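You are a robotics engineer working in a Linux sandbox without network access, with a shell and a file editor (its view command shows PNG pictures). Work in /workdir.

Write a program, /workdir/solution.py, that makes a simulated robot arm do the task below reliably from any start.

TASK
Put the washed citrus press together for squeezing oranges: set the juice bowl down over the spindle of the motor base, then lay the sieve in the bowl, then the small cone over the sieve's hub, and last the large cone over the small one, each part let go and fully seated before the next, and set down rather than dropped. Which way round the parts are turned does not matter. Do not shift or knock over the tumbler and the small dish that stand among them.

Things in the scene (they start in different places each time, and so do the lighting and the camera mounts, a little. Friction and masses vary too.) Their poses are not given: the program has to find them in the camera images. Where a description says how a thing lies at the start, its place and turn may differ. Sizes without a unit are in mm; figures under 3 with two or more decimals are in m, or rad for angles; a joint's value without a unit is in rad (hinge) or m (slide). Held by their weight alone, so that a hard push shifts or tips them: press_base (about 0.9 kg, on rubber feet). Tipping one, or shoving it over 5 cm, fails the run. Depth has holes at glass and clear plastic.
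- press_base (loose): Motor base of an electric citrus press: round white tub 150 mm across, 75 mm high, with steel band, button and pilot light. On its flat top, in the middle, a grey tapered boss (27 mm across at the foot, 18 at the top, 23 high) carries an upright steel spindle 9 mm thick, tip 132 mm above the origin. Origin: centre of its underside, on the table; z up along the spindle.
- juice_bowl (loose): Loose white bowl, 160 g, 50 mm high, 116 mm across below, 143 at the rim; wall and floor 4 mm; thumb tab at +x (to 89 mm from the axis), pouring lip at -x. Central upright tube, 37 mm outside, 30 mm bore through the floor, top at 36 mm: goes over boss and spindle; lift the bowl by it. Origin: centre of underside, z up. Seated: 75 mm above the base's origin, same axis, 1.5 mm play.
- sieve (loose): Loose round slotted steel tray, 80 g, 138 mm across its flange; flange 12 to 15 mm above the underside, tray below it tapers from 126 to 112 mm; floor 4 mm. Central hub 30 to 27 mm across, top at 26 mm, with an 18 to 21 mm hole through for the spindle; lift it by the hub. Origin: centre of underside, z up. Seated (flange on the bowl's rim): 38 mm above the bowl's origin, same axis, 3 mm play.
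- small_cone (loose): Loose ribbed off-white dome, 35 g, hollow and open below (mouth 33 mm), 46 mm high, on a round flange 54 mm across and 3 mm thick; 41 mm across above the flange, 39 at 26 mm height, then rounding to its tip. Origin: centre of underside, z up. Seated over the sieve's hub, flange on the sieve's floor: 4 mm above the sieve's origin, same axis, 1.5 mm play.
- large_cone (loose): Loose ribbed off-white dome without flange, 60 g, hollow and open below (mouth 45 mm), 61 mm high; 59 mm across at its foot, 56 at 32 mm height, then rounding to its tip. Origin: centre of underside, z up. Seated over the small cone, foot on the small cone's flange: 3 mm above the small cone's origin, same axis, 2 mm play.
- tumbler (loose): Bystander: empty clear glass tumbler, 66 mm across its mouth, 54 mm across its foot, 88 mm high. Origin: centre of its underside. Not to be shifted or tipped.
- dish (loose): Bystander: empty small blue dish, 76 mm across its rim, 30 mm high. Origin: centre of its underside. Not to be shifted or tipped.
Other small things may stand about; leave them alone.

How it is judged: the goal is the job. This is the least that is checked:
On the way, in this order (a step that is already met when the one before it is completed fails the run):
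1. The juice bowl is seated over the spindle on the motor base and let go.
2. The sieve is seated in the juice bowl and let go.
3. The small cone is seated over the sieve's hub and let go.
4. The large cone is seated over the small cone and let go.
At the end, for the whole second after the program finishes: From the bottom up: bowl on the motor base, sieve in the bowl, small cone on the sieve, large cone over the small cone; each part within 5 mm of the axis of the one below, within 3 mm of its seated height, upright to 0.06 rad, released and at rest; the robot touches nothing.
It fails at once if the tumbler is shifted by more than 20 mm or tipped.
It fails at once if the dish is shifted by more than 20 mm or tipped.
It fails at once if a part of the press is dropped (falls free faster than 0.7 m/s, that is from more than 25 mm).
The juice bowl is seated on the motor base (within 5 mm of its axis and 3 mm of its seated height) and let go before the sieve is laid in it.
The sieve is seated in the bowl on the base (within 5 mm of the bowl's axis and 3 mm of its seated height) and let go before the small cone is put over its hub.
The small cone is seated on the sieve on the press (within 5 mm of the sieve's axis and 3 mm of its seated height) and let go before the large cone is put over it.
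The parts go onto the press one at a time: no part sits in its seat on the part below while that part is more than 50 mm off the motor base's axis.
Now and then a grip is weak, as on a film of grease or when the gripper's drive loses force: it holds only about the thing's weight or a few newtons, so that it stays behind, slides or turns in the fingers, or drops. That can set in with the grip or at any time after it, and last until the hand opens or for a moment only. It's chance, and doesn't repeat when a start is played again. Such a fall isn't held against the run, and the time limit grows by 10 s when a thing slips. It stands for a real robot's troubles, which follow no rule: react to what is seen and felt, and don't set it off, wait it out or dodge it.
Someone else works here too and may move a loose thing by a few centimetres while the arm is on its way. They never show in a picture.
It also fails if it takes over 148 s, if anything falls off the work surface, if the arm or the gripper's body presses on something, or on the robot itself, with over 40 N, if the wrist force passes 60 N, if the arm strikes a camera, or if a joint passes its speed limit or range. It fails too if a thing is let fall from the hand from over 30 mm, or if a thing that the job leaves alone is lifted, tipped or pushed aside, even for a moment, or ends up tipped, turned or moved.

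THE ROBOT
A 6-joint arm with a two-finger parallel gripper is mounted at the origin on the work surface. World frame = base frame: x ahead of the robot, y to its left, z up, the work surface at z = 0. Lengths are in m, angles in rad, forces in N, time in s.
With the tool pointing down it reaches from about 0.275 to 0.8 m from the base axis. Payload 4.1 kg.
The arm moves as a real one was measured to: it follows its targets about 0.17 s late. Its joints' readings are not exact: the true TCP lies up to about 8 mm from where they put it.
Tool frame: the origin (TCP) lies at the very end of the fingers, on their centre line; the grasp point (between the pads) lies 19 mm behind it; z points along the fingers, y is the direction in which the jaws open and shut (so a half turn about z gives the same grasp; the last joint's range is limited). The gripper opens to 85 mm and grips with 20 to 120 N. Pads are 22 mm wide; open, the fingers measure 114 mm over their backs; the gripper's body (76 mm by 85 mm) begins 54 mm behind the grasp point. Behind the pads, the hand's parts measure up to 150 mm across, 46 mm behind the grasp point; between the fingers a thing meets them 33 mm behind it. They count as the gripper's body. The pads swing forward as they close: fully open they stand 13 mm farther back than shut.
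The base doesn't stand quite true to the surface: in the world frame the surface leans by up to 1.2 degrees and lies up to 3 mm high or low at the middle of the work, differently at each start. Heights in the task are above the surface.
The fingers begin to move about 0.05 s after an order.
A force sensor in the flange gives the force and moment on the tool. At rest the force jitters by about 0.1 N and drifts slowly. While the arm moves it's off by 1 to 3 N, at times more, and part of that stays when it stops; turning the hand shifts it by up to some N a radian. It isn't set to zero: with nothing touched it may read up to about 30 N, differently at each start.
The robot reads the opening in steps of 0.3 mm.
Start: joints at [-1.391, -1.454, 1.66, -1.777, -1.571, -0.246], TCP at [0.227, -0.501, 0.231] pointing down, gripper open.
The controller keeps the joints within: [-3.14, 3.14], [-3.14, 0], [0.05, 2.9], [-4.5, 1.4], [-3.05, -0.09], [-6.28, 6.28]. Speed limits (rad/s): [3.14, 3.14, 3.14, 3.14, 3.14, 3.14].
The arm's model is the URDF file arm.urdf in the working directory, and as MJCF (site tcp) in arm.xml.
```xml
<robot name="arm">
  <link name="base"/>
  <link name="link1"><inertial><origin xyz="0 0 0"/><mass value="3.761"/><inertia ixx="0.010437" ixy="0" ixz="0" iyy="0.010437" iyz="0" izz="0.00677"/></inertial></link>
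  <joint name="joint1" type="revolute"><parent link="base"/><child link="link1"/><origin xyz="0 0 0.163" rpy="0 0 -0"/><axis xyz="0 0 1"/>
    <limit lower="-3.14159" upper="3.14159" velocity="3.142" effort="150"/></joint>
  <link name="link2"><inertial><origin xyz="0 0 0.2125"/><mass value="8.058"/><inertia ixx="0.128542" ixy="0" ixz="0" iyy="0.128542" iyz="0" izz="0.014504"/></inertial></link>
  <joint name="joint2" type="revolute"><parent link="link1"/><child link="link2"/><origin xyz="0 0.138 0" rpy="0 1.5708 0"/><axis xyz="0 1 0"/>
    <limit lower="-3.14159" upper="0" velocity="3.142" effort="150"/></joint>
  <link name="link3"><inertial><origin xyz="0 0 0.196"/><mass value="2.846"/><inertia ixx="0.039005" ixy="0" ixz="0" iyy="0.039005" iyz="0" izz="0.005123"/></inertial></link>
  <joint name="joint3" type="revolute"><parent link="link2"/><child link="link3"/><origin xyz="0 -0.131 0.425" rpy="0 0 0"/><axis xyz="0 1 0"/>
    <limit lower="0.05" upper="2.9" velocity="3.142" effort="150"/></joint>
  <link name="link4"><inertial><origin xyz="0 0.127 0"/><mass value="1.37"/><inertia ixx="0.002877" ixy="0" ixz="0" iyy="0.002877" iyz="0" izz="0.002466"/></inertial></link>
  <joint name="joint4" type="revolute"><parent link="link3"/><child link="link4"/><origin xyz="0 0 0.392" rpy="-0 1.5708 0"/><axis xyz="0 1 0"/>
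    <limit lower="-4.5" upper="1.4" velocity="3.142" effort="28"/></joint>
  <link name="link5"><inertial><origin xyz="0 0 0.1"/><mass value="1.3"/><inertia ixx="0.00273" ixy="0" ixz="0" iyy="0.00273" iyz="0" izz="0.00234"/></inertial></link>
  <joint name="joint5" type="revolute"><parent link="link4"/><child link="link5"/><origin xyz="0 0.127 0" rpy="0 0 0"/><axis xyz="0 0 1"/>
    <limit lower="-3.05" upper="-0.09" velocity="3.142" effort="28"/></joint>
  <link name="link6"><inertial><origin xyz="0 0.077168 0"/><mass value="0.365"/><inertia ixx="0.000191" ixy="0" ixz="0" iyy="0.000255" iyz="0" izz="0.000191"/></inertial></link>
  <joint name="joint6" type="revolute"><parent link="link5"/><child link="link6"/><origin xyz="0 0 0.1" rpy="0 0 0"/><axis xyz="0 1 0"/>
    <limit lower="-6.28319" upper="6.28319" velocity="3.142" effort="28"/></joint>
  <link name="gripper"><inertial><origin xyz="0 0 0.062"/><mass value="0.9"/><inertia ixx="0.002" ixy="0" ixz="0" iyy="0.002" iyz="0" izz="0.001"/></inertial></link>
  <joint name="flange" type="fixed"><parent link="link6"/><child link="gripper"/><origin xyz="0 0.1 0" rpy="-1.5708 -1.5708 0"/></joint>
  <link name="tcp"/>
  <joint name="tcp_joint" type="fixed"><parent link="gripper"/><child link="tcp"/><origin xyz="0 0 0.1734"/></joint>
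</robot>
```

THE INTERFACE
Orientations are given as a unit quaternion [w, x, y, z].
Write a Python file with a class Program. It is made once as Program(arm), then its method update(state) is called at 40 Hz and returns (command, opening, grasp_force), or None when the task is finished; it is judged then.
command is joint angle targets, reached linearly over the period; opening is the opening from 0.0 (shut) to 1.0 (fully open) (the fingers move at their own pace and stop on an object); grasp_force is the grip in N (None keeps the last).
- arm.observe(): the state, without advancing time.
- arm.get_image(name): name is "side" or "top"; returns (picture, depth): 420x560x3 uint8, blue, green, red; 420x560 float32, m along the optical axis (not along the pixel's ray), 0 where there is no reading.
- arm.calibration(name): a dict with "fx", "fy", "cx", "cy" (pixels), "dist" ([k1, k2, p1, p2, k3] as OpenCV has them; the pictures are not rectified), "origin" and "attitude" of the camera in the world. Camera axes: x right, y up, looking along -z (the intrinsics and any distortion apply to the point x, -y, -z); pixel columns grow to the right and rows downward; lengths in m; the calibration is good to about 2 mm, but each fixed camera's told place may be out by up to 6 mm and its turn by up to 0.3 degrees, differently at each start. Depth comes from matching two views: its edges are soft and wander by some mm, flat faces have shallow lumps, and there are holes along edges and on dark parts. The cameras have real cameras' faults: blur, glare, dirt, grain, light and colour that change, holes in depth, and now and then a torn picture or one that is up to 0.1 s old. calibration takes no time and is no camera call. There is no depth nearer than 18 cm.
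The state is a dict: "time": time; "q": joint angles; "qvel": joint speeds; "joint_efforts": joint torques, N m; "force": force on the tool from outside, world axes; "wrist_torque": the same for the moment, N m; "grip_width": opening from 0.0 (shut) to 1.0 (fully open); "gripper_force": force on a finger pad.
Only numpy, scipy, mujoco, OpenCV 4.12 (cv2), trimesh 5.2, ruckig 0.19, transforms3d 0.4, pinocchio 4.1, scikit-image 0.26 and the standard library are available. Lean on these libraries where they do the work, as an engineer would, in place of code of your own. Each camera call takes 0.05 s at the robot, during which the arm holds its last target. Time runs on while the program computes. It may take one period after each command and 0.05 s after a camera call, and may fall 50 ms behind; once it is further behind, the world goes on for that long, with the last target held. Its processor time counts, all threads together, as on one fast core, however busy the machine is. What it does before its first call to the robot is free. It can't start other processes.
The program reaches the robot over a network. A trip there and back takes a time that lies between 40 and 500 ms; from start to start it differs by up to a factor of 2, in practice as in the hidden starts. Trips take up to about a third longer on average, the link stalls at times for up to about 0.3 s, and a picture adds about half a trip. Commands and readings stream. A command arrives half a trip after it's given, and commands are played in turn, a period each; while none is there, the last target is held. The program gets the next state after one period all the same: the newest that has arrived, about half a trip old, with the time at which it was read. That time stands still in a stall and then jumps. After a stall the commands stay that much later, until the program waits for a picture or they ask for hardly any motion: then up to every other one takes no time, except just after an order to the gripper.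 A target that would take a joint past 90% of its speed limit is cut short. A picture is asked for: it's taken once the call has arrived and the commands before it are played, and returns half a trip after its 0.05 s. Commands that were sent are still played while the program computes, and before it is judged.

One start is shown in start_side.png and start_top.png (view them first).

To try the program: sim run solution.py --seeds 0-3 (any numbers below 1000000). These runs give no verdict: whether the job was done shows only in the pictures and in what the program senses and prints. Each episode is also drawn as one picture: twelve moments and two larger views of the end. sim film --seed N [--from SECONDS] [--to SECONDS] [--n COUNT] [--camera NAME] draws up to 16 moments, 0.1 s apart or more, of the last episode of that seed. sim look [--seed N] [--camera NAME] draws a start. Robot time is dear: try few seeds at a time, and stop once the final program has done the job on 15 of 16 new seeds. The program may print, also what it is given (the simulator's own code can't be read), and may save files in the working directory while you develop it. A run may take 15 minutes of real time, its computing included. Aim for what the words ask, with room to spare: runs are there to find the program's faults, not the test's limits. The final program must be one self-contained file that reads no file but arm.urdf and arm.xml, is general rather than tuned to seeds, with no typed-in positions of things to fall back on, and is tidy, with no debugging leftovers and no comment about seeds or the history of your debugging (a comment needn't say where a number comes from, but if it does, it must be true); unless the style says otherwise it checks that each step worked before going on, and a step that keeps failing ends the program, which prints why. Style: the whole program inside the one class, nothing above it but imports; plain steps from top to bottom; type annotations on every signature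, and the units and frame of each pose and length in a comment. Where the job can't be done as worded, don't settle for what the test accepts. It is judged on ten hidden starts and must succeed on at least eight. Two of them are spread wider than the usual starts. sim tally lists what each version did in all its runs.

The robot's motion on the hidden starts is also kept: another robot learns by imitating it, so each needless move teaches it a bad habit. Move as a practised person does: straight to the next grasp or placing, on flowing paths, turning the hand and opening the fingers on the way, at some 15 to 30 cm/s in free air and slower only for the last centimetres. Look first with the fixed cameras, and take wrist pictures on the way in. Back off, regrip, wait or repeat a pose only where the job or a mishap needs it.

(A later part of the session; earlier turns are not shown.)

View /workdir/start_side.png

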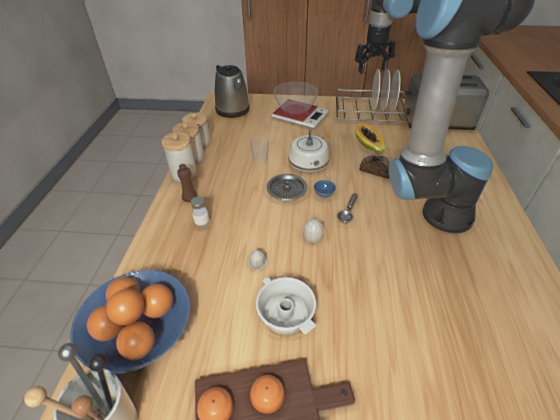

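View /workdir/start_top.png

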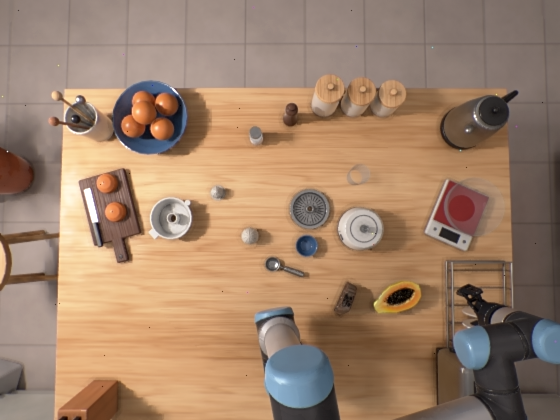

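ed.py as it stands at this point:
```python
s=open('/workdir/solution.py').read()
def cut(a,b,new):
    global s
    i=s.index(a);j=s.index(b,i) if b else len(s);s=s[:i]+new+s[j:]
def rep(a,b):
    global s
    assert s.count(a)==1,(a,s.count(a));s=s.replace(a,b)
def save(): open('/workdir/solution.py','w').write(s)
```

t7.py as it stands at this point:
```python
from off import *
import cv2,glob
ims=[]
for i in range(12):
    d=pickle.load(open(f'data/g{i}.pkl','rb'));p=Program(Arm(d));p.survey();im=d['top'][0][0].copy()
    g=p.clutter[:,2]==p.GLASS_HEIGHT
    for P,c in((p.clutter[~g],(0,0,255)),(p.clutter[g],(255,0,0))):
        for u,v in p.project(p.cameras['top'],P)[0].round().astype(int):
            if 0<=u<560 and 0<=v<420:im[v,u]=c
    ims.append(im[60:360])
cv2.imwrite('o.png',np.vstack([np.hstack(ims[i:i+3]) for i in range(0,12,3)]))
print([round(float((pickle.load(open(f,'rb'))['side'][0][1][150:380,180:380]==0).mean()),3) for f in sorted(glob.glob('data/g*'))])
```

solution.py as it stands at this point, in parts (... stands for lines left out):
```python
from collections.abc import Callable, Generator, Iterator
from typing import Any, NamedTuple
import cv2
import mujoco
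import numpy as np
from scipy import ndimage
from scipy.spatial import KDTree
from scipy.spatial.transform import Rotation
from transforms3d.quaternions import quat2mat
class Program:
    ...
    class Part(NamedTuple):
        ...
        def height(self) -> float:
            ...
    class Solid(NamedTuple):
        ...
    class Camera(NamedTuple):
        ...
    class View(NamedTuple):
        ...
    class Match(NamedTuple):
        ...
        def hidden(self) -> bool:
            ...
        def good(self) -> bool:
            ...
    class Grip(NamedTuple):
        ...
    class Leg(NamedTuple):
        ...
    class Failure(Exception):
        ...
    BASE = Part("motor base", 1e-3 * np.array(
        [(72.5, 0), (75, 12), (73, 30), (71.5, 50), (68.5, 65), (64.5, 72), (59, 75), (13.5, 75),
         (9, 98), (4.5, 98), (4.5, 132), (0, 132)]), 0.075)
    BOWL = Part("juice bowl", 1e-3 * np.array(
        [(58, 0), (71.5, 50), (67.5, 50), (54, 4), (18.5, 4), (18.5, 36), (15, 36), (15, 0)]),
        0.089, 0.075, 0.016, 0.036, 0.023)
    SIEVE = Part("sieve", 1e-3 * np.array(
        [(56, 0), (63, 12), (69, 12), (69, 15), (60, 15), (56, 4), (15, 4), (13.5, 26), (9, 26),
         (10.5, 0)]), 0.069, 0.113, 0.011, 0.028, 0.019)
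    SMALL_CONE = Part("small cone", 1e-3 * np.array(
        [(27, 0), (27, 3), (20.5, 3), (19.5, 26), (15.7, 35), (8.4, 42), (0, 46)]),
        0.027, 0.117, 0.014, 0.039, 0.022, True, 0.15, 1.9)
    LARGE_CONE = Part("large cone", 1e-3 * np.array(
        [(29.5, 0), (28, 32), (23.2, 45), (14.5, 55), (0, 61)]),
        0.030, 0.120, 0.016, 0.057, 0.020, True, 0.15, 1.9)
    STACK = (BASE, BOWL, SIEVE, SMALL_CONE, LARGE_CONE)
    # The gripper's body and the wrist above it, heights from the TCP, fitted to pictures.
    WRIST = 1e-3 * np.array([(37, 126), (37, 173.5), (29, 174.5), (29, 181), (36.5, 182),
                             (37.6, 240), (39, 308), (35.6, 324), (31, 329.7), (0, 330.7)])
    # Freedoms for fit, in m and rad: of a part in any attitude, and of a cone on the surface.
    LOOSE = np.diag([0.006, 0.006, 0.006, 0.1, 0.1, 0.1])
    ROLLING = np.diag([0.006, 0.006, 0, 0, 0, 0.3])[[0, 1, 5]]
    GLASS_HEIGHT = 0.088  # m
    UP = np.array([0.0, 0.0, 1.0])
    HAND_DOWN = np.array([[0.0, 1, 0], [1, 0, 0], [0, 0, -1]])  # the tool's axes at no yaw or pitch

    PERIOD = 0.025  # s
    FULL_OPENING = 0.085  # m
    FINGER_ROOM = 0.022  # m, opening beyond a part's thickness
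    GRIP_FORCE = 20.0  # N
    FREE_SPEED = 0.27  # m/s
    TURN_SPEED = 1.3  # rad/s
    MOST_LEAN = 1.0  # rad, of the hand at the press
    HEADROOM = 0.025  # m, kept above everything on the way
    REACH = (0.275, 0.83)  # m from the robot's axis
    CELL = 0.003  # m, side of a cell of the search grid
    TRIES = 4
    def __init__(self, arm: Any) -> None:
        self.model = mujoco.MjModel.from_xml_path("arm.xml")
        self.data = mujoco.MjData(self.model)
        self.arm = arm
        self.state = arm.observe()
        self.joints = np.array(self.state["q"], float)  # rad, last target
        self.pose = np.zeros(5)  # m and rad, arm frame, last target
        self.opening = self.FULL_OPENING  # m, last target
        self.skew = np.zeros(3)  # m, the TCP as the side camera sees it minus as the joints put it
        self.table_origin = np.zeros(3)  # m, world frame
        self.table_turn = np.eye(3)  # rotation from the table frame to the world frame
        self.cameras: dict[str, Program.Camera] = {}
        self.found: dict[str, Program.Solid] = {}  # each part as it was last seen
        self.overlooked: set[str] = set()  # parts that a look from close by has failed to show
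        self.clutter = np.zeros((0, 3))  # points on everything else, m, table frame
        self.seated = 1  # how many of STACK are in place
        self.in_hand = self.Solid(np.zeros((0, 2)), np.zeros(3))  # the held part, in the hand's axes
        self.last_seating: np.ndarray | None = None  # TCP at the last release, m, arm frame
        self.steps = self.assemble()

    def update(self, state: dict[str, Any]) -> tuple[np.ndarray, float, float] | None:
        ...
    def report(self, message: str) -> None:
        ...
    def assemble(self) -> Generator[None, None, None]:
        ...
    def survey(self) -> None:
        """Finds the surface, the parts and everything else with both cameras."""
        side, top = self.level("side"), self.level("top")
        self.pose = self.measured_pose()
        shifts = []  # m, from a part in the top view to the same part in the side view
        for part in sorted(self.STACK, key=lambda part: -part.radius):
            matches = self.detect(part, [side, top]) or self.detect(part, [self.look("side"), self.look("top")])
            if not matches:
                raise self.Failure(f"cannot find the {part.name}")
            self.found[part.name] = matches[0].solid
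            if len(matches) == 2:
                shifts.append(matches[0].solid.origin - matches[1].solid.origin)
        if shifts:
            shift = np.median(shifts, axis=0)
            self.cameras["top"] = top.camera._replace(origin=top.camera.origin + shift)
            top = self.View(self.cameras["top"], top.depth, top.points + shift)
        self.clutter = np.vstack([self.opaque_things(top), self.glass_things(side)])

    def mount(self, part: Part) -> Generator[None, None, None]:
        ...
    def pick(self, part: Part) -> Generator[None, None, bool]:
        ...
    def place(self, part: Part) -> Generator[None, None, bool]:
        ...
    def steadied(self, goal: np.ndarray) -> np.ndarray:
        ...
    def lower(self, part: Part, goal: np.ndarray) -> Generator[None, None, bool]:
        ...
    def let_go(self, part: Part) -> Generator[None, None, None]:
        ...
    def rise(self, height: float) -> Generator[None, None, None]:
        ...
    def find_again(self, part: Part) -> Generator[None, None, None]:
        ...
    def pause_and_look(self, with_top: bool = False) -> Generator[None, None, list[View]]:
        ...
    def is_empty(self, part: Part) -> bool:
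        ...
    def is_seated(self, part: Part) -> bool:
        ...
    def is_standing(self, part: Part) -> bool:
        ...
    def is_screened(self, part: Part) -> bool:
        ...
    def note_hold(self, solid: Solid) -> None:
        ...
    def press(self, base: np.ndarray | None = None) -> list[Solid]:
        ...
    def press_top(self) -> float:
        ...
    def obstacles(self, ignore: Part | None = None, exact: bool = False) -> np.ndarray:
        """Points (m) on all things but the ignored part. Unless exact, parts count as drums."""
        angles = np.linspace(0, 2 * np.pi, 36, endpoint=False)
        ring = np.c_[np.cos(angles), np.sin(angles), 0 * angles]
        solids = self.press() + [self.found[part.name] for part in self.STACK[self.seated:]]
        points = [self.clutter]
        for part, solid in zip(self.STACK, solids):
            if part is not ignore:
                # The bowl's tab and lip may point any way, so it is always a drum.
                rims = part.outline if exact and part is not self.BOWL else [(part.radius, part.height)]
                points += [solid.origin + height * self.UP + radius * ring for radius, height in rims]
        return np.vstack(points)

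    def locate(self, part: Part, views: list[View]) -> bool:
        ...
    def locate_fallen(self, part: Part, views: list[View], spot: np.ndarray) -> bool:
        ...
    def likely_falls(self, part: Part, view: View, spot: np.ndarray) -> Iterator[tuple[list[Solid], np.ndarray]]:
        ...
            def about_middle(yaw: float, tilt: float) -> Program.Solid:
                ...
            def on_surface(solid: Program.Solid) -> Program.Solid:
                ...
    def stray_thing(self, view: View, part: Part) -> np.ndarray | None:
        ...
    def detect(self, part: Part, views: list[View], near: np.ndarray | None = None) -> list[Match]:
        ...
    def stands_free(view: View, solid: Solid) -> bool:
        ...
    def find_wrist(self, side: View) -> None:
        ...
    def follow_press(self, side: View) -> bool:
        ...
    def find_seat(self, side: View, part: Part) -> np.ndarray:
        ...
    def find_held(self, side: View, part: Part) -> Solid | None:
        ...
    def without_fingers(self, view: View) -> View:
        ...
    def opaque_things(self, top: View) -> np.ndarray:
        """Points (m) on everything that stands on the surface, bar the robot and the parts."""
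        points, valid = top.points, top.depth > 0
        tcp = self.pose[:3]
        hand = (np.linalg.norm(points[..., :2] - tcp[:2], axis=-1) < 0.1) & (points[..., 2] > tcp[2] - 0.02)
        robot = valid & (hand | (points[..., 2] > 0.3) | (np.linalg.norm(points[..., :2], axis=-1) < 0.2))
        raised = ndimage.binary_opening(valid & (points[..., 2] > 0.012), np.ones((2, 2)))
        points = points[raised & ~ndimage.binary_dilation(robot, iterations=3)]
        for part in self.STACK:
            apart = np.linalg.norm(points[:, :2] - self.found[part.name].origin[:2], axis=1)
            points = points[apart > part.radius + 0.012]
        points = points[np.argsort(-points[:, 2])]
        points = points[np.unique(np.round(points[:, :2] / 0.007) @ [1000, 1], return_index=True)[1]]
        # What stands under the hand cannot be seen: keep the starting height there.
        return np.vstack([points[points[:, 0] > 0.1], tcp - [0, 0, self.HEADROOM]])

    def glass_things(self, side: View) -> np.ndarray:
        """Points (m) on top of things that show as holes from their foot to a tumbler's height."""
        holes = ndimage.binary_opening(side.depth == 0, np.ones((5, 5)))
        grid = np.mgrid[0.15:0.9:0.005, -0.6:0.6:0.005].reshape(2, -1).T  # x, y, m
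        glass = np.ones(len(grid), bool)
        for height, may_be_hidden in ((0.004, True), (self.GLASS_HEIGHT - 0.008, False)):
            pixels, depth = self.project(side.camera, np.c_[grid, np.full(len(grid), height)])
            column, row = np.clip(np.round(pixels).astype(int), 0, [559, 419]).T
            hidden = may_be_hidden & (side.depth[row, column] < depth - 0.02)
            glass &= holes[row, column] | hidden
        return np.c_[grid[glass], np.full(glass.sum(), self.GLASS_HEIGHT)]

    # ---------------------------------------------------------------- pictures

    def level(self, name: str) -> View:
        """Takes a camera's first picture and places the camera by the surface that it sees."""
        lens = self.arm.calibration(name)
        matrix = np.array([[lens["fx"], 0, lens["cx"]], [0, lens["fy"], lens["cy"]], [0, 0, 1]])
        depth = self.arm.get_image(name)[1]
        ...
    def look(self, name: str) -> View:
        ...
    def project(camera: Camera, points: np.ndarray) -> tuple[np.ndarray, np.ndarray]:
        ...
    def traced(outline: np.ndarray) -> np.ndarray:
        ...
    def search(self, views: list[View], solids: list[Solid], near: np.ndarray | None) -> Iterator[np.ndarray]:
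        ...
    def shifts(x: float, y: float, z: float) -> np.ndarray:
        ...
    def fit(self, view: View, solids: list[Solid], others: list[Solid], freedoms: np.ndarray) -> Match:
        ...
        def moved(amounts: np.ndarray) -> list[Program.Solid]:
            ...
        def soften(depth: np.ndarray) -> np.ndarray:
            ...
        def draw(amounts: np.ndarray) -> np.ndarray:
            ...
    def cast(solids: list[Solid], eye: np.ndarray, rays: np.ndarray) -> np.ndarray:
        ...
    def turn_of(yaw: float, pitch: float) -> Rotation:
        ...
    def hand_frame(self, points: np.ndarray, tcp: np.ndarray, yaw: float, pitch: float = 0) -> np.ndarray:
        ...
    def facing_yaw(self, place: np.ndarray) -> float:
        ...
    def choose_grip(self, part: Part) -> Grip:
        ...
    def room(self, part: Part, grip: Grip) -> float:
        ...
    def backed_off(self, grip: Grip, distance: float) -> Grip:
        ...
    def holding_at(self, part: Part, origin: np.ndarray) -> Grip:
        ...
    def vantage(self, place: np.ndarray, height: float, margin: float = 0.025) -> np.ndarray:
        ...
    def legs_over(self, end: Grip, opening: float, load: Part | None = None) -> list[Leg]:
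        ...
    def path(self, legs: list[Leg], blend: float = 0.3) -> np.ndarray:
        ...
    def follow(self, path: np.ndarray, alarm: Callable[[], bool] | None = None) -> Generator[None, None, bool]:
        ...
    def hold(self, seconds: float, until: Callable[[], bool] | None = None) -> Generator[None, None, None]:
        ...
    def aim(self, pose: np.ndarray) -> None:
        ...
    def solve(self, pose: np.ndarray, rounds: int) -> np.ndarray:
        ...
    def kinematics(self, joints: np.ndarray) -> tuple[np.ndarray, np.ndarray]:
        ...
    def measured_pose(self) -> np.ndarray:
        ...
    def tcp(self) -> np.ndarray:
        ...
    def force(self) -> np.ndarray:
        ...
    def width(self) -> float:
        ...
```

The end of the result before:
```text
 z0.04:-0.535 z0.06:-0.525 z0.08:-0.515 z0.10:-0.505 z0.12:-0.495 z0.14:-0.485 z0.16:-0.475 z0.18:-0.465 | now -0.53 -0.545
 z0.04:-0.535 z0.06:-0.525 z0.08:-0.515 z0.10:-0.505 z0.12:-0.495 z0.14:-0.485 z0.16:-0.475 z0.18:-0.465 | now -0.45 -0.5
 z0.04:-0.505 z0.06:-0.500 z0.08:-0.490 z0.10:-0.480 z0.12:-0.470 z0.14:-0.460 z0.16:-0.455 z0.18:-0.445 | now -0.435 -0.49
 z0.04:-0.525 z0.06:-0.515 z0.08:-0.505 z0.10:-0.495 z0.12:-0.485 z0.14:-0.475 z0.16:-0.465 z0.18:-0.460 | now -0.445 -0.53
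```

```bash
cd /workdir; python3 - <<'E'
from ed import *
cut("    def glass_things(","    # ---------------------------------------------------------------- pictures",'''    def glass_things(self, side: View, top: View) -> np.ndarray:
        """Points (m) on top of the clear things, which show as holes in the depth."""
        grid = np.mgrid[0.15:0.9:0.005, -0.65:0.65:0.005].reshape(2, -1).T  # x, y, m
        grid = grid[self.beside_parts(grid, 0.0)]

        def sight(view: Program.View, height: float) -> tuple[np.ndarray, np.ndarray]:
            """Which grid points at this height (m) are in a hole, and which are behind something."""
            pixels, depth = self.project(view.camera, np.c_[grid, np.full(len(grid), height)])
            column, row = np.clip(np.round(pixels).astype(int), 0, np.array(view.depth.shape[::-1]) - 1).T
            holes = ndimage.binary_opening(view.depth == 0, np.ones((5, 5)))
            return holes[row, column], view.depth[row, column] < depth - 0.02

        # The tumbler is a hole from foot to rim in the side view; larger glassware is one in both views.
        tumbler = sight(side, self.TUMBLER_HEIGHT - 0.008)[0] & np.logical_or(*sight(side, 0.004))
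        large = sight(side, self.GLASSWARE_HEIGHT)[0] & sight(top, self.GLASSWARE_HEIGHT)[0]
        return np.c_[grid, np.where(large, self.GLASSWARE_HEIGHT, self.TUMBLER_HEIGHT)][tumbler | large]

    def beside_parts(self, points: np.ndarray, margin: float) -> np.ndarray:
        """Which points (m) are more than margin (m) outside the room that the parts take."""
        return np.all([np.linalg.norm(points[:, :2] - self.found[part.name].origin[:2], axis=1)
                       > part.radius + margin for part in self.STACK], axis=0)

''')
cut("        for part in self.STACK:\n            apart =","        points = points[np.argsort(","        points = points[self.beside_parts(points, 0.012)]\n")
rep("    GLASS_HEIGHT = 0.088  # m\n","    TUMBLER_HEIGHT = 0.088  # m\n    GLASSWARE_HEIGHT = 0.12  # m, allowed for larger clear things\n")
rep("self.clutter = np.vstack([self.opaque_things(top), self.glass_things(side)])","self.clutter, self.glass = self.opaque_things(top), self.glass_things(side, top)")
rep("# points on everything else, m, table frame\n","# points on other opaque things, m, table frame\n        self.glass = np.zeros((0, 3))  # points on clear things, m, table frame\n")
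rep("points = [self.clutter]","points = [self.clutter, self.glass]")
rep("        points = points[np.argsort(-points[:, 2])]\n","        points = points[np.argsort(-points[:, 2])]  # the highest point of each 7 mm square is enough\n")
save()
E
sed -i 's/g=p.clutter.*/g=0/;s/p.clutter\[~g\]/p.clutter/;s/p.clutter\[g\]/p.glass/' t7.py; python3 t7.py >/dev/null; cat solution.py
```

View /workdir/o.png

```text
from collections.abc import Callable, Generator, Iterator
from typing import Any, NamedTuple

import cv2
import mujoco
import numpy as np
from scipy import ndimage
from scipy.spatial import KDTree
from scipy.spatial.transform import Rotation
from transforms3d.quaternions import quat2mat


class Program:
    """Puts the citrus press together: bowl, sieve, small cone, large cone.

    Everything that matters is round, so it is found by drawing its outline into a depth
    picture and comparing. The wrist is found the same way, which cancels the errors of the
    camera's mount and of the joint readings.

    Units are m, rad, s and N unless a comment says otherwise. Frames:
      world  the robot's base frame.
      table  the world frame, tilted and lifted so that the surface is z = 0, as the side
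             camera sees it. Poses are in this frame unless a comment says otherwise.
      arm    the table frame as the joint readings have it: arm = table - self.skew.
    A pose of the hand is the TCP's x, y, z in the arm frame, the yaw of the line along which
    the jaws travel, and the pitch about that line (0 with the fingers square to the surface).
    """

    class Part(NamedTuple):
        name: str
        outline: np.ndarray  # rows of (radius, height), m, in the part's own frame
        radius: float  # m, room it takes around its axis
        seat: float = 0.0  # m, its origin above the surface when it sits on the press
        grip_height: float = 0.0  # m, the TCP above its origin when it is held
        grip_width: float = 0.0  # m, its thickness there
        catch: float = 0.0  # m above its seat, where the close fit begins
        is_cone: bool = False
        slant: float = 0.06  # rad, the least tilt that shows for certain in a picture
        lying: float = 0.0  # rad, a cone's tilt when it lies on its side

        @property
        def height(self) -> float:
            return self.outline[:, 1].max()

    class Solid(NamedTuple):
        outline: np.ndarray  # rows of (radius, height), m, in its own frame
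        origin: np.ndarray  # m, table frame
        turn: np.ndarray = np.eye(3)  # rotation from its own frame to the table frame

    class Camera(NamedTuple):
        origin: np.ndarray  # m, table frame
        turn: np.ndarray  # rotation from the camera's frame to the table frame
        rays: np.ndarray  # per pixel, table frame, per m of depth
        lens: dict[str, Any]

    class View(NamedTuple):
        camera: "Program.Camera"
        depth: np.ndarray  # m, 0 where there is no reading
        points: np.ndarray  # per pixel, m, table frame

    class Match(NamedTuple):
        solid: "Program.Solid"
        shown: float  # share of its pixels that have a reading and are not hidden by something else
        agreement: float  # share of those that fit the picture
        gain: float  # how many more pixels fit with it than without it

        @property
        def hidden(self) -> bool:
            return self.shown < 0.3

        @property
        def good(self) -> bool:
            return self.agreement > 0.75 and not self.hidden

    class Grip(NamedTuple):
        tcp: np.ndarray  # m, table frame
        yaw: float  # rad
        pitch: float  # rad

    class Leg(NamedTuple):
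        """A straight stretch of a path. What is None stays as it is."""

        tcp: np.ndarray  # m, arm frame
        speed: float  # m/s
        yaw: float | None = None  # rad
        pitch: float | None = None  # rad
        opening: float | None = None  # m

    class Failure(Exception):
        """The job cannot be finished."""

    # Outlines are typed in mm: the task's sizes, with the curves between them fitted to pictures.
    BASE = Part("motor base", 1e-3 * np.array(
        [(72.5, 0), (75, 12), (73, 30), (71.5, 50), (68.5, 65), (64.5, 72), (59, 75), (13.5, 75),
         (9, 98), (4.5, 98), (4.5, 132), (0, 132)]), 0.075)
    BOWL = Part("juice bowl", 1e-3 * np.array(
        [(58, 0), (71.5, 50), (67.5, 50), (54, 4), (18.5, 4), (18.5, 36), (15, 36), (15, 0)]),
        0.089, 0.075, 0.016, 0.036, 0.023)
    SIEVE = Part("sieve", 1e-3 * np.array(
        [(56, 0), (63, 12), (69, 12), (69, 15), (60, 15), (56, 4), (15, 4), (13.5, 26), (9, 26),
         (10.5, 0)]), 0.069, 0.113, 0.011, 0.028, 0.019)
    SMALL_CONE = Part("small cone", 1e-3 * np.array(
        [(27, 0), (27, 3), (20.5, 3), (19.5, 26), (15.7, 35), (8.4, 42), (0, 46)]),
        0.027, 0.117, 0.014, 0.039, 0.022, True, 0.15, 1.9)
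    LARGE_CONE = Part("large cone", 1e-3 * np.array(
        [(29.5, 0), (28, 32), (23.2, 45), (14.5, 55), (0, 61)]),
        0.030, 0.120, 0.016, 0.057, 0.020, True, 0.15, 1.9)
    STACK = (BASE, BOWL, SIEVE, SMALL_CONE, LARGE_CONE)
    # The gripper's body and the wrist above it, heights from the TCP, fitted to pictures.
    WRIST = 1e-3 * np.array([(37, 126), (37, 173.5), (29, 174.5), (29, 181), (36.5, 182),
                             (37.6, 240), (39, 308), (35.6, 324), (31, 329.7), (0, 330.7)])
    # Freedoms for fit, in m and rad: of a part in any attitude, and of a cone on the surface.
    LOOSE = np.diag([0.006, 0.006, 0.006, 0.1, 0.1, 0.1])
    ROLLING = np.diag([0.006, 0.006, 0, 0, 0, 0.3])[[0, 1, 5]]
    TUMBLER_HEIGHT = 0.088  # m
    GLASSWARE_HEIGHT = 0.12  # m, allowed for larger clear things
    UP = np.array([0.0, 0.0, 1.0])
    HAND_DOWN = np.array([[0.0, 1, 0], [1, 0, 0], [0, 0, -1]])  # the tool's axes at no yaw or pitch

    PERIOD = 0.025  # s
    FULL_OPENING = 0.085  # m
    FINGER_ROOM = 0.022  # m, opening beyond a part's thickness
    GRIP_FORCE = 20.0  # N
    FREE_SPEED = 0.27  # m/s
    TURN_SPEED = 1.3  # rad/s
    MOST_LEAN = 1.0  # rad, of the hand at the press
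    HEADROOM = 0.025  # m, kept above everything on the way
    REACH = (0.275, 0.83)  # m from the robot's axis
    CELL = 0.003  # m, side of a cell of the search grid
    TRIES = 4

    def __init__(self, arm: Any) -> None:
        self.model = mujoco.MjModel.from_xml_path("arm.xml")
        self.data = mujoco.MjData(self.model)
        self.arm = arm
        self.state = arm.observe()
        self.joints = np.array(self.state["q"], float)  # rad, last target
        self.pose = np.zeros(5)  # m and rad, arm frame, last target
        self.opening = self.FULL_OPENING  # m, last target
        self.skew = np.zeros(3)  # m, the TCP as the side camera sees it minus as the joints put it
        self.table_origin = np.zeros(3)  # m, world frame
        self.table_turn = np.eye(3)  # rotation from the table frame to the world frame
        self.cameras: dict[str, Program.Camera] = {}
        self.found: dict[str, Program.Solid] = {}  # each part as it was last seen
        self.overlooked: set[str] = set()  # parts that a look from close by has failed to show
        self.clutter = np.zeros((0, 3))  # points on other opaque things, m, table frame
        self.glass = np.zeros((0, 3))  # points on clear things, m, table frame
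        self.seated = 1  # how many of STACK are in place
        self.in_hand = self.Solid(np.zeros((0, 2)), np.zeros(3))  # the held part, in the hand's axes
        self.last_seating: np.ndarray | None = None  # TCP at the last release, m, arm frame
        self.steps = self.assemble()

    def update(self, state: dict[str, Any]) -> tuple[np.ndarray, float, float] | None:
        self.state = state
        try:
            next(self.steps)
        except StopIteration:
            return None
        except self.Failure as failure:
            self.report(f"giving up: {failure}")
            return None
        return self.joints, self.opening / self.FULL_OPENING, self.GRIP_FORCE

    def report(self, message: str) -> None:
        print(f"{self.state['time']:6.2f} s  {message}")

    # ---------------------------------------------------------------- the job
    # Steps are generators: each yield sends the current targets for one period.

    def assemble(self) -> Generator[None, None, None]:
        self.survey()
        for part in self.STACK[1:]:
            yield from self.mount(part)
            self.seated += 1
            self.report(f"{part.name} seated")
        yield from self.rise(self.press_top() + 2 * self.HEADROOM)
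        yield from self.hold(0.2)
        self.report("the press is together")

    def survey(self) -> None:
        """Finds the surface, the parts and everything else with both cameras."""
        side, top = self.level("side"), self.level("top")
        self.pose = self.measured_pose()
        shifts = []  # m, from a part in the top view to the same part in the side view
        for part in sorted(self.STACK, key=lambda part: -part.radius):
            matches = self.detect(part, [side, top]) or self.detect(part, [self.look("side"), self.look("top")])
            if not matches:
                raise self.Failure(f"cannot find the {part.name}")
            self.found[part.name] = matches[0].solid
            if len(matches) == 2:
                shifts.append(matches[0].solid.origin - matches[1].solid.origin)
        if shifts:
            shift = np.median(shifts, axis=0)
            self.cameras["top"] = top.camera._replace(origin=top.camera.origin + shift)
            top = self.View(self.cameras["top"], top.depth, top.points + shift)
        self.clutter, self.glass = self.opaque_things(top), self.glass_things(side, top)

    def mount(self, part: Part) -> Generator[None, None, None]:
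        """Gets one part into its seat, finding and gripping it again after a mishap."""
        for _ in range(self.TRIES):
            if (yield from self.pick(part)) and (yield from self.place(part)):
                return
            yield from self.find_again(part)
            if self.is_seated(part):
                return
        raise self.Failure(f"the {part.name} is not seated after {self.TRIES} tries")

    def pick(self, part: Part) -> Generator[None, None, bool]:
        """Goes to the part, looks again from close by, and grips it."""
        opening = part.grip_width + self.FINGER_ROOM
        grip = self.choose_grip(part)
        hover = self.backed_off(grip, part.height - part.grip_height + 0.03)
        screened = self.is_standing(part) and (part.name in self.overlooked or self.is_screened(part))
        if screened:
            hover = hover._replace(tcp=self.vantage(self.found[part.name].origin, hover.tcp[2]))
        yield from self.follow(self.path(self.legs_over(hover, opening), 0.45))
        views = yield from self.pause_and_look(with_top=screened)
        if not self.locate(part, views):
            self.report(f"cannot see the {part.name} where it was")
            self.overlooked.add(part.name)
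            return False

        grip = self.choose_grip(part)
        above = self.backed_off(grip, part.height - part.grip_height + 0.018)
        if np.linalg.norm(above.tcp - self.tcp()) > 0.05 or abs(above.yaw - self.pose[3]) > 0.3:
            legs = self.legs_over(above, opening)
        else:
            legs = [self.Leg(above.tcp - self.skew, 0.15, above.yaw, above.pitch)]
        legs += [self.Leg(self.backed_off(grip, 0.01).tcp - self.skew, 0.15),
                 self.Leg(grip.tcp - self.skew, 0.07)]
        rest = self.force()
        if (yield from self.follow(self.path(legs), lambda: (self.force() - rest)[2] > 12)):
            self.report(f"the fingers struck something at the {part.name}")
            return False
        yield from self.hold(0.05)
        self.opening = 0.0
        yield from self.hold(1.5, lambda: self.width() < part.grip_width + 0.002
                             or self.state["gripper_force"] > self.GRIP_FORCE / 2)
        if self.width() > part.grip_width + 0.007:
            self.report(f"the fingers did not close on the {part.name}")
            yield from self.let_go(part)
            return False
        self.note_hold(self.found[part.name])
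        if grip.pitch:
            yield from self.follow(self.path([self.Leg(self.backed_off(grip, 0.03).tcp - self.skew, 0.08)]))
        return True

    def place(self, part: Part) -> Generator[None, None, bool]:
        """Carries the held part over the press, lines it up by sight and sets it down."""
        lift = (self.press_top() + self.HEADROOM - part.seat) * self.UP  # m, from its seat to the stop
        seat = self.found[self.BASE.name].origin + part.seat * self.UP  # m
        hover = self.holding_at(part, seat + lift)
        yield from self.follow(self.path(self.legs_over(hover, 0.0, part), 0.45), lambda: self.is_empty(part))
        first_try = True
        for _ in range(2 * self.TRIES):
            if self.is_empty(part):
                self.report(f"the {part.name} slipped out of the fingers")
                yield from self.let_go(part)
                return False
            side, = yield from self.pause_and_look()
            if not self.follow_press(side):
                self.report("cannot see the press")
                continue
            seat = self.find_seat(side, part)
            held = self.find_held(side, part)
            if held is None or self.is_empty(part):
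                self.report(f"cannot see the {part.name} in the fingers")
                continue
            self.note_hold(held)
            hover = self.holding_at(part, seat + lift)
            goal = self.pose[:3] + seat - held.origin  # TCP, m, arm frame
            if abs(hover.pitch - self.pose[4]) > part.slant or np.linalg.norm((goal - self.pose[:3])[:2]) > 0.02:
                self.report(f"the {part.name} is not lined up with the press")
                leg = self.Leg(hover.tcp - self.skew, 0.15, hover.yaw, hover.pitch)
                yield from self.follow(self.path([leg]))
                continue
            if (yield from self.lower(part, self.steadied(goal) if first_try else goal)):
                break
            first_try = False
            self.report(f"the {part.name} did not go all the way down")
            yield from self.rise(hover.tcp[2])
        else:
            raise self.Failure(f"the {part.name} does not go onto the press")
        self.last_seating = self.pose[:3].copy()
        yield from self.let_go(part)
        match = self.fit(self.look("side"), [self.Solid(part.outline, seat)], self.press(), self.LOOSE)
        self.found[part.name] = match.solid if match.good else self.Solid(part.outline, seat)
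        return (match.good or match.hidden) and self.is_seated(part)

    def steadied(self, goal: np.ndarray) -> np.ndarray:
        """Blends a TCP goal (m, arm frame) with where the hand set down the part before.

        The jaws centre each part along their travel, so in that direction the hand's last
        place tells more than a picture does.
        """
        if self.last_seating is None:
            return goal
        along, across, _ = self.hand_frame(self.last_seating, goal, self.pose[3])
        if np.hypot(along, across) > 0.005:
            return goal
        return goal + self.turn_of(self.pose[3], 0).apply([0.6 * along, 0.2 * across, 0])
< truncated lines 302-737 >
...s)], axis=1)
            error = (seen - drawn)[valid]
            # Depth is good to 3 mm and its edges wander; the steepest ones tell nothing.
            steepness = np.hypot(*np.gradient(drawn))[valid]  # m per pixel
            variance = 0.003 ** 2 + (steepness / 3) ** 2
            weights = (steepness < 0.02) / variance / (1 + error ** 2 / variance / tolerance ** 2) ** 2
            weights /= 10  # neighbouring pixels err together
            normal = slopes.T @ (slopes * weights[:, None]) + np.eye(len(amounts))
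            change = np.linalg.solve(normal, slopes.T @ (weights * error) - amounts)
            amounts += change
            if tolerance == 2 and np.linalg.norm(change * sizes) < 1e-4:
                break
        empty = soften(back)
        telling = empty - drawn > 0.01
        fits = abs(error) < 2.5 * np.sqrt(variance)
        shown = telling[valid] & (fits | (error > -0.03))
        gain = np.sum(np.exp(-0.5 * error ** 2 / variance) - np.exp(-0.5 * (seen - empty)[valid] ** 2 / variance))
        return self.Match(moved(amounts)[0], shown.sum() / max(telling.sum(), 1),
                          np.sum(shown & fits) / max(shown.sum(), 1), gain)

    @staticmethod
    def cast(solids: list[Solid], eye: np.ndarray, rays: np.ndarray) -> np.ndarray:
        """Depth (m) at which each ray from the eye (m, table frame) meets the solids."""
        nearest = np.full(rays.shape[:2], np.inf, np.float32)
        for outline, origin, turn in solids:
            start = ((eye - origin) @ turn).astype(np.float32)  # m, the solid's frame
            dx, dy, dz = np.moveaxis(rays @ turn.astype(np.float32), -1, 0)
            with np.errstate(all="ignore"):
                # At height z a ray's squared distance from the axis is aa + 2 ab z + bb z^2.
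                bx, by = dx / dz, dy / dz
                ax, ay = start[0] - bx * start[2], start[1] - by * start[2]
                aa, ab, bb = ax * ax + ay * ay, ax * bx + ay * by, bx * bx + by * by
                for (r, z), (dr, dh) in zip(outline.tolist(), np.diff(outline, axis=0).tolist()):
                    a = bb * dh * dh - dr * dr
                    b = (ab + bb * z) * dh - r * dr
                    root = np.sqrt(b * b - a * (aa + (2 * ab + bb * z) * z - r * r))
                    for share in ((root - b) / a, (-root - b) / a):
                        np.minimum(nearest, (z - start[2] + share * dh) / dz, out=nearest,
                                   where=abs(share - 0.5) <= 0.5001)
        return nearest

    # ---------------------------------------------------------------- planning

    @staticmethod
    def turn_of(yaw: float, pitch: float) -> Rotation:
        """Rotation from the hand's axes (along the jaws' travel, across it, up) to the table frame."""
        return Rotation.from_euler("ZX", [yaw, pitch])

    def hand_frame(self, points: np.ndarray, tcp: np.ndarray, yaw: float, pitch: float = 0) -> np.ndarray:
        """Points (m) from the TCP (m) in the hand's axes."""
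        return (points - tcp) @ self.turn_of(yaw, pitch).as_matrix()

    def facing_yaw(self, place: np.ndarray) -> float:
        """The nearest yaw (rad) at which the side camera sees between the fingers at place (m)."""
        x, y, _ = self.cameras["side"].origin - place
        return self.pose[3] + (np.arctan2(y, x) - self.pose[3]) % np.pi - np.pi / 2

    def choose_grip(self, part: Part) -> Grip:
        """The grip that leaves the hand room and, for an upright part, best faces the side camera."""
        solid = self.found[part.name]
        axis = solid.turn[:, 2]
        tilt = np.arccos(min(axis[2], 1))  # rad
        if tilt < 1.5 * part.slant:
            tcp = solid.origin + part.grip_height * self.UP
            facing = self.facing_yaw(tcp)
            grips = [self.Grip(tcp, facing + turn, 0.0) for turn in np.radians(np.arange(-90, 91, 6))]
            return min(grips, key=lambda grip: abs(grip.yaw - facing) + 0.5 * abs(grip.yaw - self.pose[3])
                       - 250 * self.room(part, grip))

        # The hand leans with a tilted part; with a cone on its side, about half as far.
        yaw = self.pose[3] + (np.arctan2(axis[1], axis[0]) - self.pose[3]) % np.pi - np.pi / 2
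        sign = -np.sign(self.turn_of(yaw, 0).inv().apply(axis)[1])
        grips = []
        if tilt < self.MOST_LEAN:
            grips = [self.Grip(solid.origin + part.grip_height * axis, yaw, sign * tilt)]
        elif part.is_cone and tilt < 2.1:
            middle = solid.origin + 0.45 * part.height * axis
            grips = [self.backed_off(self.Grip(middle, yaw, sign * pitch), -depth)
                     for depth in (0.007, 0.0) for pitch in (tilt / 2, max(0.01, tilt - self.MOST_LEAN))]
        for grip in grips:
            reached = self.kinematics(self.solve(np.r_[grip.tcp, grip.yaw, grip.pitch], 15))[0]  # m, world
            miss = np.linalg.norm(self.table_origin + self.table_turn @ grip.tcp - reached)
            if miss < 0.001 and self.room(part, grip) > 0.002:
                return grip
        raise self.Failure(f"the {part.name} has fallen so that the hand cannot get at it")

    def room(self, part: Part, grip: Grip) -> float:
        """The gap (m, at most 0.025) between the open hand at a grip and everything but the part."""
        points = self.obstacles(part, exact=True)
        points = points[np.linalg.norm(points[:, :2] - grip.tcp[:2], axis=1) < (0.35 if grip.pitch else 0.13)]
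        if grip.pitch:  # what a tilted part hangs on is between the fingers with it
            points = points[np.linalg.norm(points - grip.tcp, axis=1) > 1.4 * part.radius]
        along, across, up = self.hand_frame(points, *grip).T
        # Boxes round the fingers, their links and the body: half sizes and span of heights, m.
        fingers = (part.grip_width + self.FINGER_ROOM) / 2 + 0.015
        boxes = ((fingers, 0.012, -0.006, 1), (fingers + 0.012, 0.018, 0.028, 1),
                 (0.075, 0.02, 0.04, 0.125 if grip.pitch else 1), (0.043, 0.038, 0.063, 1))
        return min(np.hypot(np.maximum(abs(along) - a, 0), np.maximum(abs(across) - b, 0))
                   [(up > low) & (up < high)].min(initial=0.025) for a, b, low, high in boxes)

    def backed_off(self, grip: Grip, distance: float) -> Grip:
        """The grip drawn back along the fingers by a distance (m)."""
        return grip._replace(tcp=grip.tcp + self.turn_of(grip.yaw, grip.pitch).apply([0, 0, distance]))

    def holding_at(self, part: Part, origin: np.ndarray) -> Grip:
        """Where the hand goes to hold the part upright at origin (m), in sight of the side camera."""
        pitch = -np.arctan2(self.in_hand.turn[2, 1], self.in_hand.turn[2, 2])
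        if abs(pitch) > self.MOST_LEAN + 0.2:
            raise self.Failure(f"the {part.name} has turned over in the fingers")
        pitch *= abs(pitch) > part.slant
        yaw = self.facing_yaw(origin)
        leaning = self.turn_of(yaw, pitch).apply(self.UP)[:2] @ (self.cameras["side"].origin - origin)[:2]
        if abs(pitch) > 0.3 and leaning > 0:
            yaw -= np.pi * np.sign(-self.joints[5])
        return self.Grip(origin - self.turn_of(yaw, pitch).apply(self.in_hand.origin), yaw, pitch)

    def vantage(self, place: np.ndarray, height: float, margin: float = 0.025) -> np.ndarray:
        """A TCP position (m) near place (m) from which the arm hides nothing within margin (m) of
        that place from the top camera. It is at the given height (m) or above what stands there."""
        sight = self.cameras["top"].origin - place
        sight /= np.linalg.norm(sight)
        points, options = self.obstacles(), []
        for distance, bearing in np.mgrid[0.06:0.31:0.04, 0:6.2:np.pi / 6].reshape(2, -1).T:
            xy = place[:2] + distance * np.array([np.cos(bearing), np.sin(bearing)])
            if not self.REACH[0] + 0.03 < np.linalg.norm(xy) < self.REACH[1] - 0.08:
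                continue
            below = points[np.linalg.norm(points[:, :2] - xy, axis=1) < 0.08, 2].max(initial=0)
            tcp = np.r_[xy, max(height, below + self.HEADROOM)]
            self.kinematics(self.solve(np.r_[tcp, self.pose[3], 0], 6))
            chain = np.vstack([self.data.xpos[2:], self.data.site_xpos])  # m, world, shoulder to TCP
            body = np.linspace(chain[:-1], chain[1:], 8).reshape(-1, 3)
            room = np.linalg.norm(np.cross(body - place, sight), axis=1).min() - 0.06
            detour = distance + 0.3 * np.linalg.norm(tcp - self.pose[:3])
            options.append((detour + 10 * max(0, margin - room), tcp))
        return min(options, key=lambda option: option[0])[1]

    def legs_over(self, end: Grip, opening: float, load: Part | None = None) -> list[Leg]:
        """Legs that rise, cross everything as low as is safe, and come down at end, opened (m)."""
        goal, yaw, pitch = end
        start = self.tcp()
        length = np.linalg.norm(goal[:2] - start[:2])
        shares = np.linspace(0, 1, int(length / 0.01) + 2)
        track = start[:2] + shares[:, None] * (goal - start)[:2]
        track *= np.maximum(1, self.REACH[0] / np.linalg.norm(track, axis=1, keepdims=True))
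        # Discs round the fingers, their links and the load: radius and depth below the TCP, m.
        discs = [(0.057, 0.0), (0.075, -0.04)]
        if load:
            discs.append((load.radius, np.linalg.norm(self.in_hand.origin)))
        if max(abs(pitch), abs(self.pose[4])) > 0.3:
            discs += [(0.12, 0.0), (0.25, -0.05)]
        points = self.obstacles(load)
        apart = np.hypot(track[:, :1] - points[:, 0], track[:, 1:] - points[:, 1])
        floor = self.HEADROOM + np.max([np.where(apart < radius + 0.02, points[:, 2], 0).max(axis=1) + drop
                                        for radius, drop in discs], axis=0)
        floor[0], floor[-1] = max(floor[0], start[2] + (0.02 if load else 0)), max(floor[-1], goal[2])
        # Pull the path taut over the floor.
        heights, index = floor.copy(), 0
        while index < len(floor) - 1:
            ahead = np.arange(1, len(floor) - index)
            reach = ahead[np.argmax((floor[index + 1:] - floor[index]) / ahead)]
            heights[index:index + reach + 1] = np.linspace(floor[index], floor[index + reach], reach + 1)
            index += reach
        legs = [self.Leg(np.r_[xy, height] - self.skew, self.FREE_SPEED if share else 0.18,
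                         self.pose[3] + share * (yaw - self.pose[3]), self.pose[4] + share * (pitch - self.pose[4]),
                         self.opening + share * (opening - self.opening))
                for xy, height, share in zip(track, heights, shares)]
        return legs + [self.Leg(goal - self.skew, 0.18)]

    def path(self, legs: list[Leg], blend: float = 0.3) -> np.ndarray:
        """Targets (a pose, then the opening in m) for each period, corners rounded over blend s."""
        knots = np.tile(np.r_[self.pose, self.opening], (len(legs) + 1, 1))
        for index, leg in enumerate(legs, 1):
            for column, value in enumerate((*leg.tcp, leg.yaw, leg.pitch, leg.opening)):
                if value is not None:
                    knots[index:, column] = value
        moves = np.diff(knots, axis=0)
        spans = np.maximum(np.linalg.norm(moves[:, :3], axis=1) / [leg.speed for leg in legs],
                           np.hypot(moves[:, 3], 2 * moves[:, 4]) / self.TURN_SPEED)
        times = np.r_[0, np.cumsum(spans + 1e-6)]
        window = np.hanning(round(blend / self.PERIOD) + 2)[1:-1]
        ticks = np.arange(2 - len(window), times[-1] / self.PERIOD + len(window)) * self.PERIOD
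        return np.stack([np.convolve(np.interp(ticks, times, column), window / window.sum(), "valid")
                         for column in knots.T], axis=1)

    # ---------------------------------------------------------------- the arm

    def follow(self, path: np.ndarray, alarm: Callable[[], bool] | None = None) -> Generator[None, None, bool]:
        """Plays a path, braking along it if the alarm goes off; tells whether it did."""
        for index, target in enumerate(path):
            if alarm and alarm():
                for step in np.cumsum(np.linspace(0.9, 0.1, 7)):
                    self.aim(np.array([np.interp(index - 1 + step, range(len(path)), column)
                                       for column in path.T[:5]]))
                    yield
                return True
            self.aim(target[:5])
            self.opening = target[5]
            yield
        return False

    def hold(self, seconds: float, until: Callable[[], bool] | None = None) -> Generator[None, None, None]:
        for _ in range(round(seconds / self.PERIOD)):
            if until and until():
                return
            yield

    def aim(self, pose: np.ndarray) -> None:
        """Makes a pose (m and rad, arm frame) the target."""
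        self.pose = np.array(pose)
        self.joints = self.solve(self.pose, 3)

    def solve(self, pose: np.ndarray, rounds: int) -> np.ndarray:
        """Joint angles (rad) for a pose (m and rad, arm frame), starting from the last target."""
        position = self.table_origin + self.table_turn @ pose[:3]  # m, world frame
        turn = self.table_turn @ self.turn_of(*pose[3:]).as_matrix() @ self.HAND_DOWN
        joints, jacobian = self.joints.copy(), np.zeros((6, 6))
        for _ in range(rounds):
            at, facing = self.kinematics(joints)
            mujoco.mj_jacSite(self.model, self.data, jacobian[:3], jacobian[3:], 0)
            error = np.r_[position - at, Rotation.from_matrix(turn @ facing.T).as_rotvec()]
            step = jacobian.T @ np.linalg.solve(jacobian @ jacobian.T + 1e-5 * np.eye(6), error)
            joints = np.clip(joints + np.clip(step, -0.3, 0.3), *self.model.jnt_range.T)
        return joints

    def kinematics(self, joints: np.ndarray) -> tuple[np.ndarray, np.ndarray]:
        """The TCP's position (m) and rotation in the world frame."""
        self.data.qpos[:] = joints
        mujoco.mj_kinematics(self.model, self.data)
        mujoco.mj_comPos(self.model, self.data)
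        return self.data.site_xpos[0].copy(), self.data.site_xmat[0].reshape(3, 3).copy()

    def measured_pose(self) -> np.ndarray:
        """The hand's pose (m and rad, arm frame) from the joint readings."""
        position, turn = self.kinematics(self.state["q"])
        angles = Rotation.from_matrix(self.table_turn.T @ turn @ self.HAND_DOWN.T).as_euler("ZXY")
        return np.r_[(position - self.table_origin) @ self.table_turn, angles[:2]]

    def tcp(self) -> np.ndarray:
        """Where the TCP comes to rest, m, table frame."""
        return self.pose[:3] + self.skew

    def force(self) -> np.ndarray:
        """Force on the tool (N, table frame), with the sensor's offset still in it."""
        return self.state["force"] @ self.table_turn

    def width(self) -> float:
        """The gap between the pads, m."""
        return self.state["grip_width"] * self.FULL_OPENING
```

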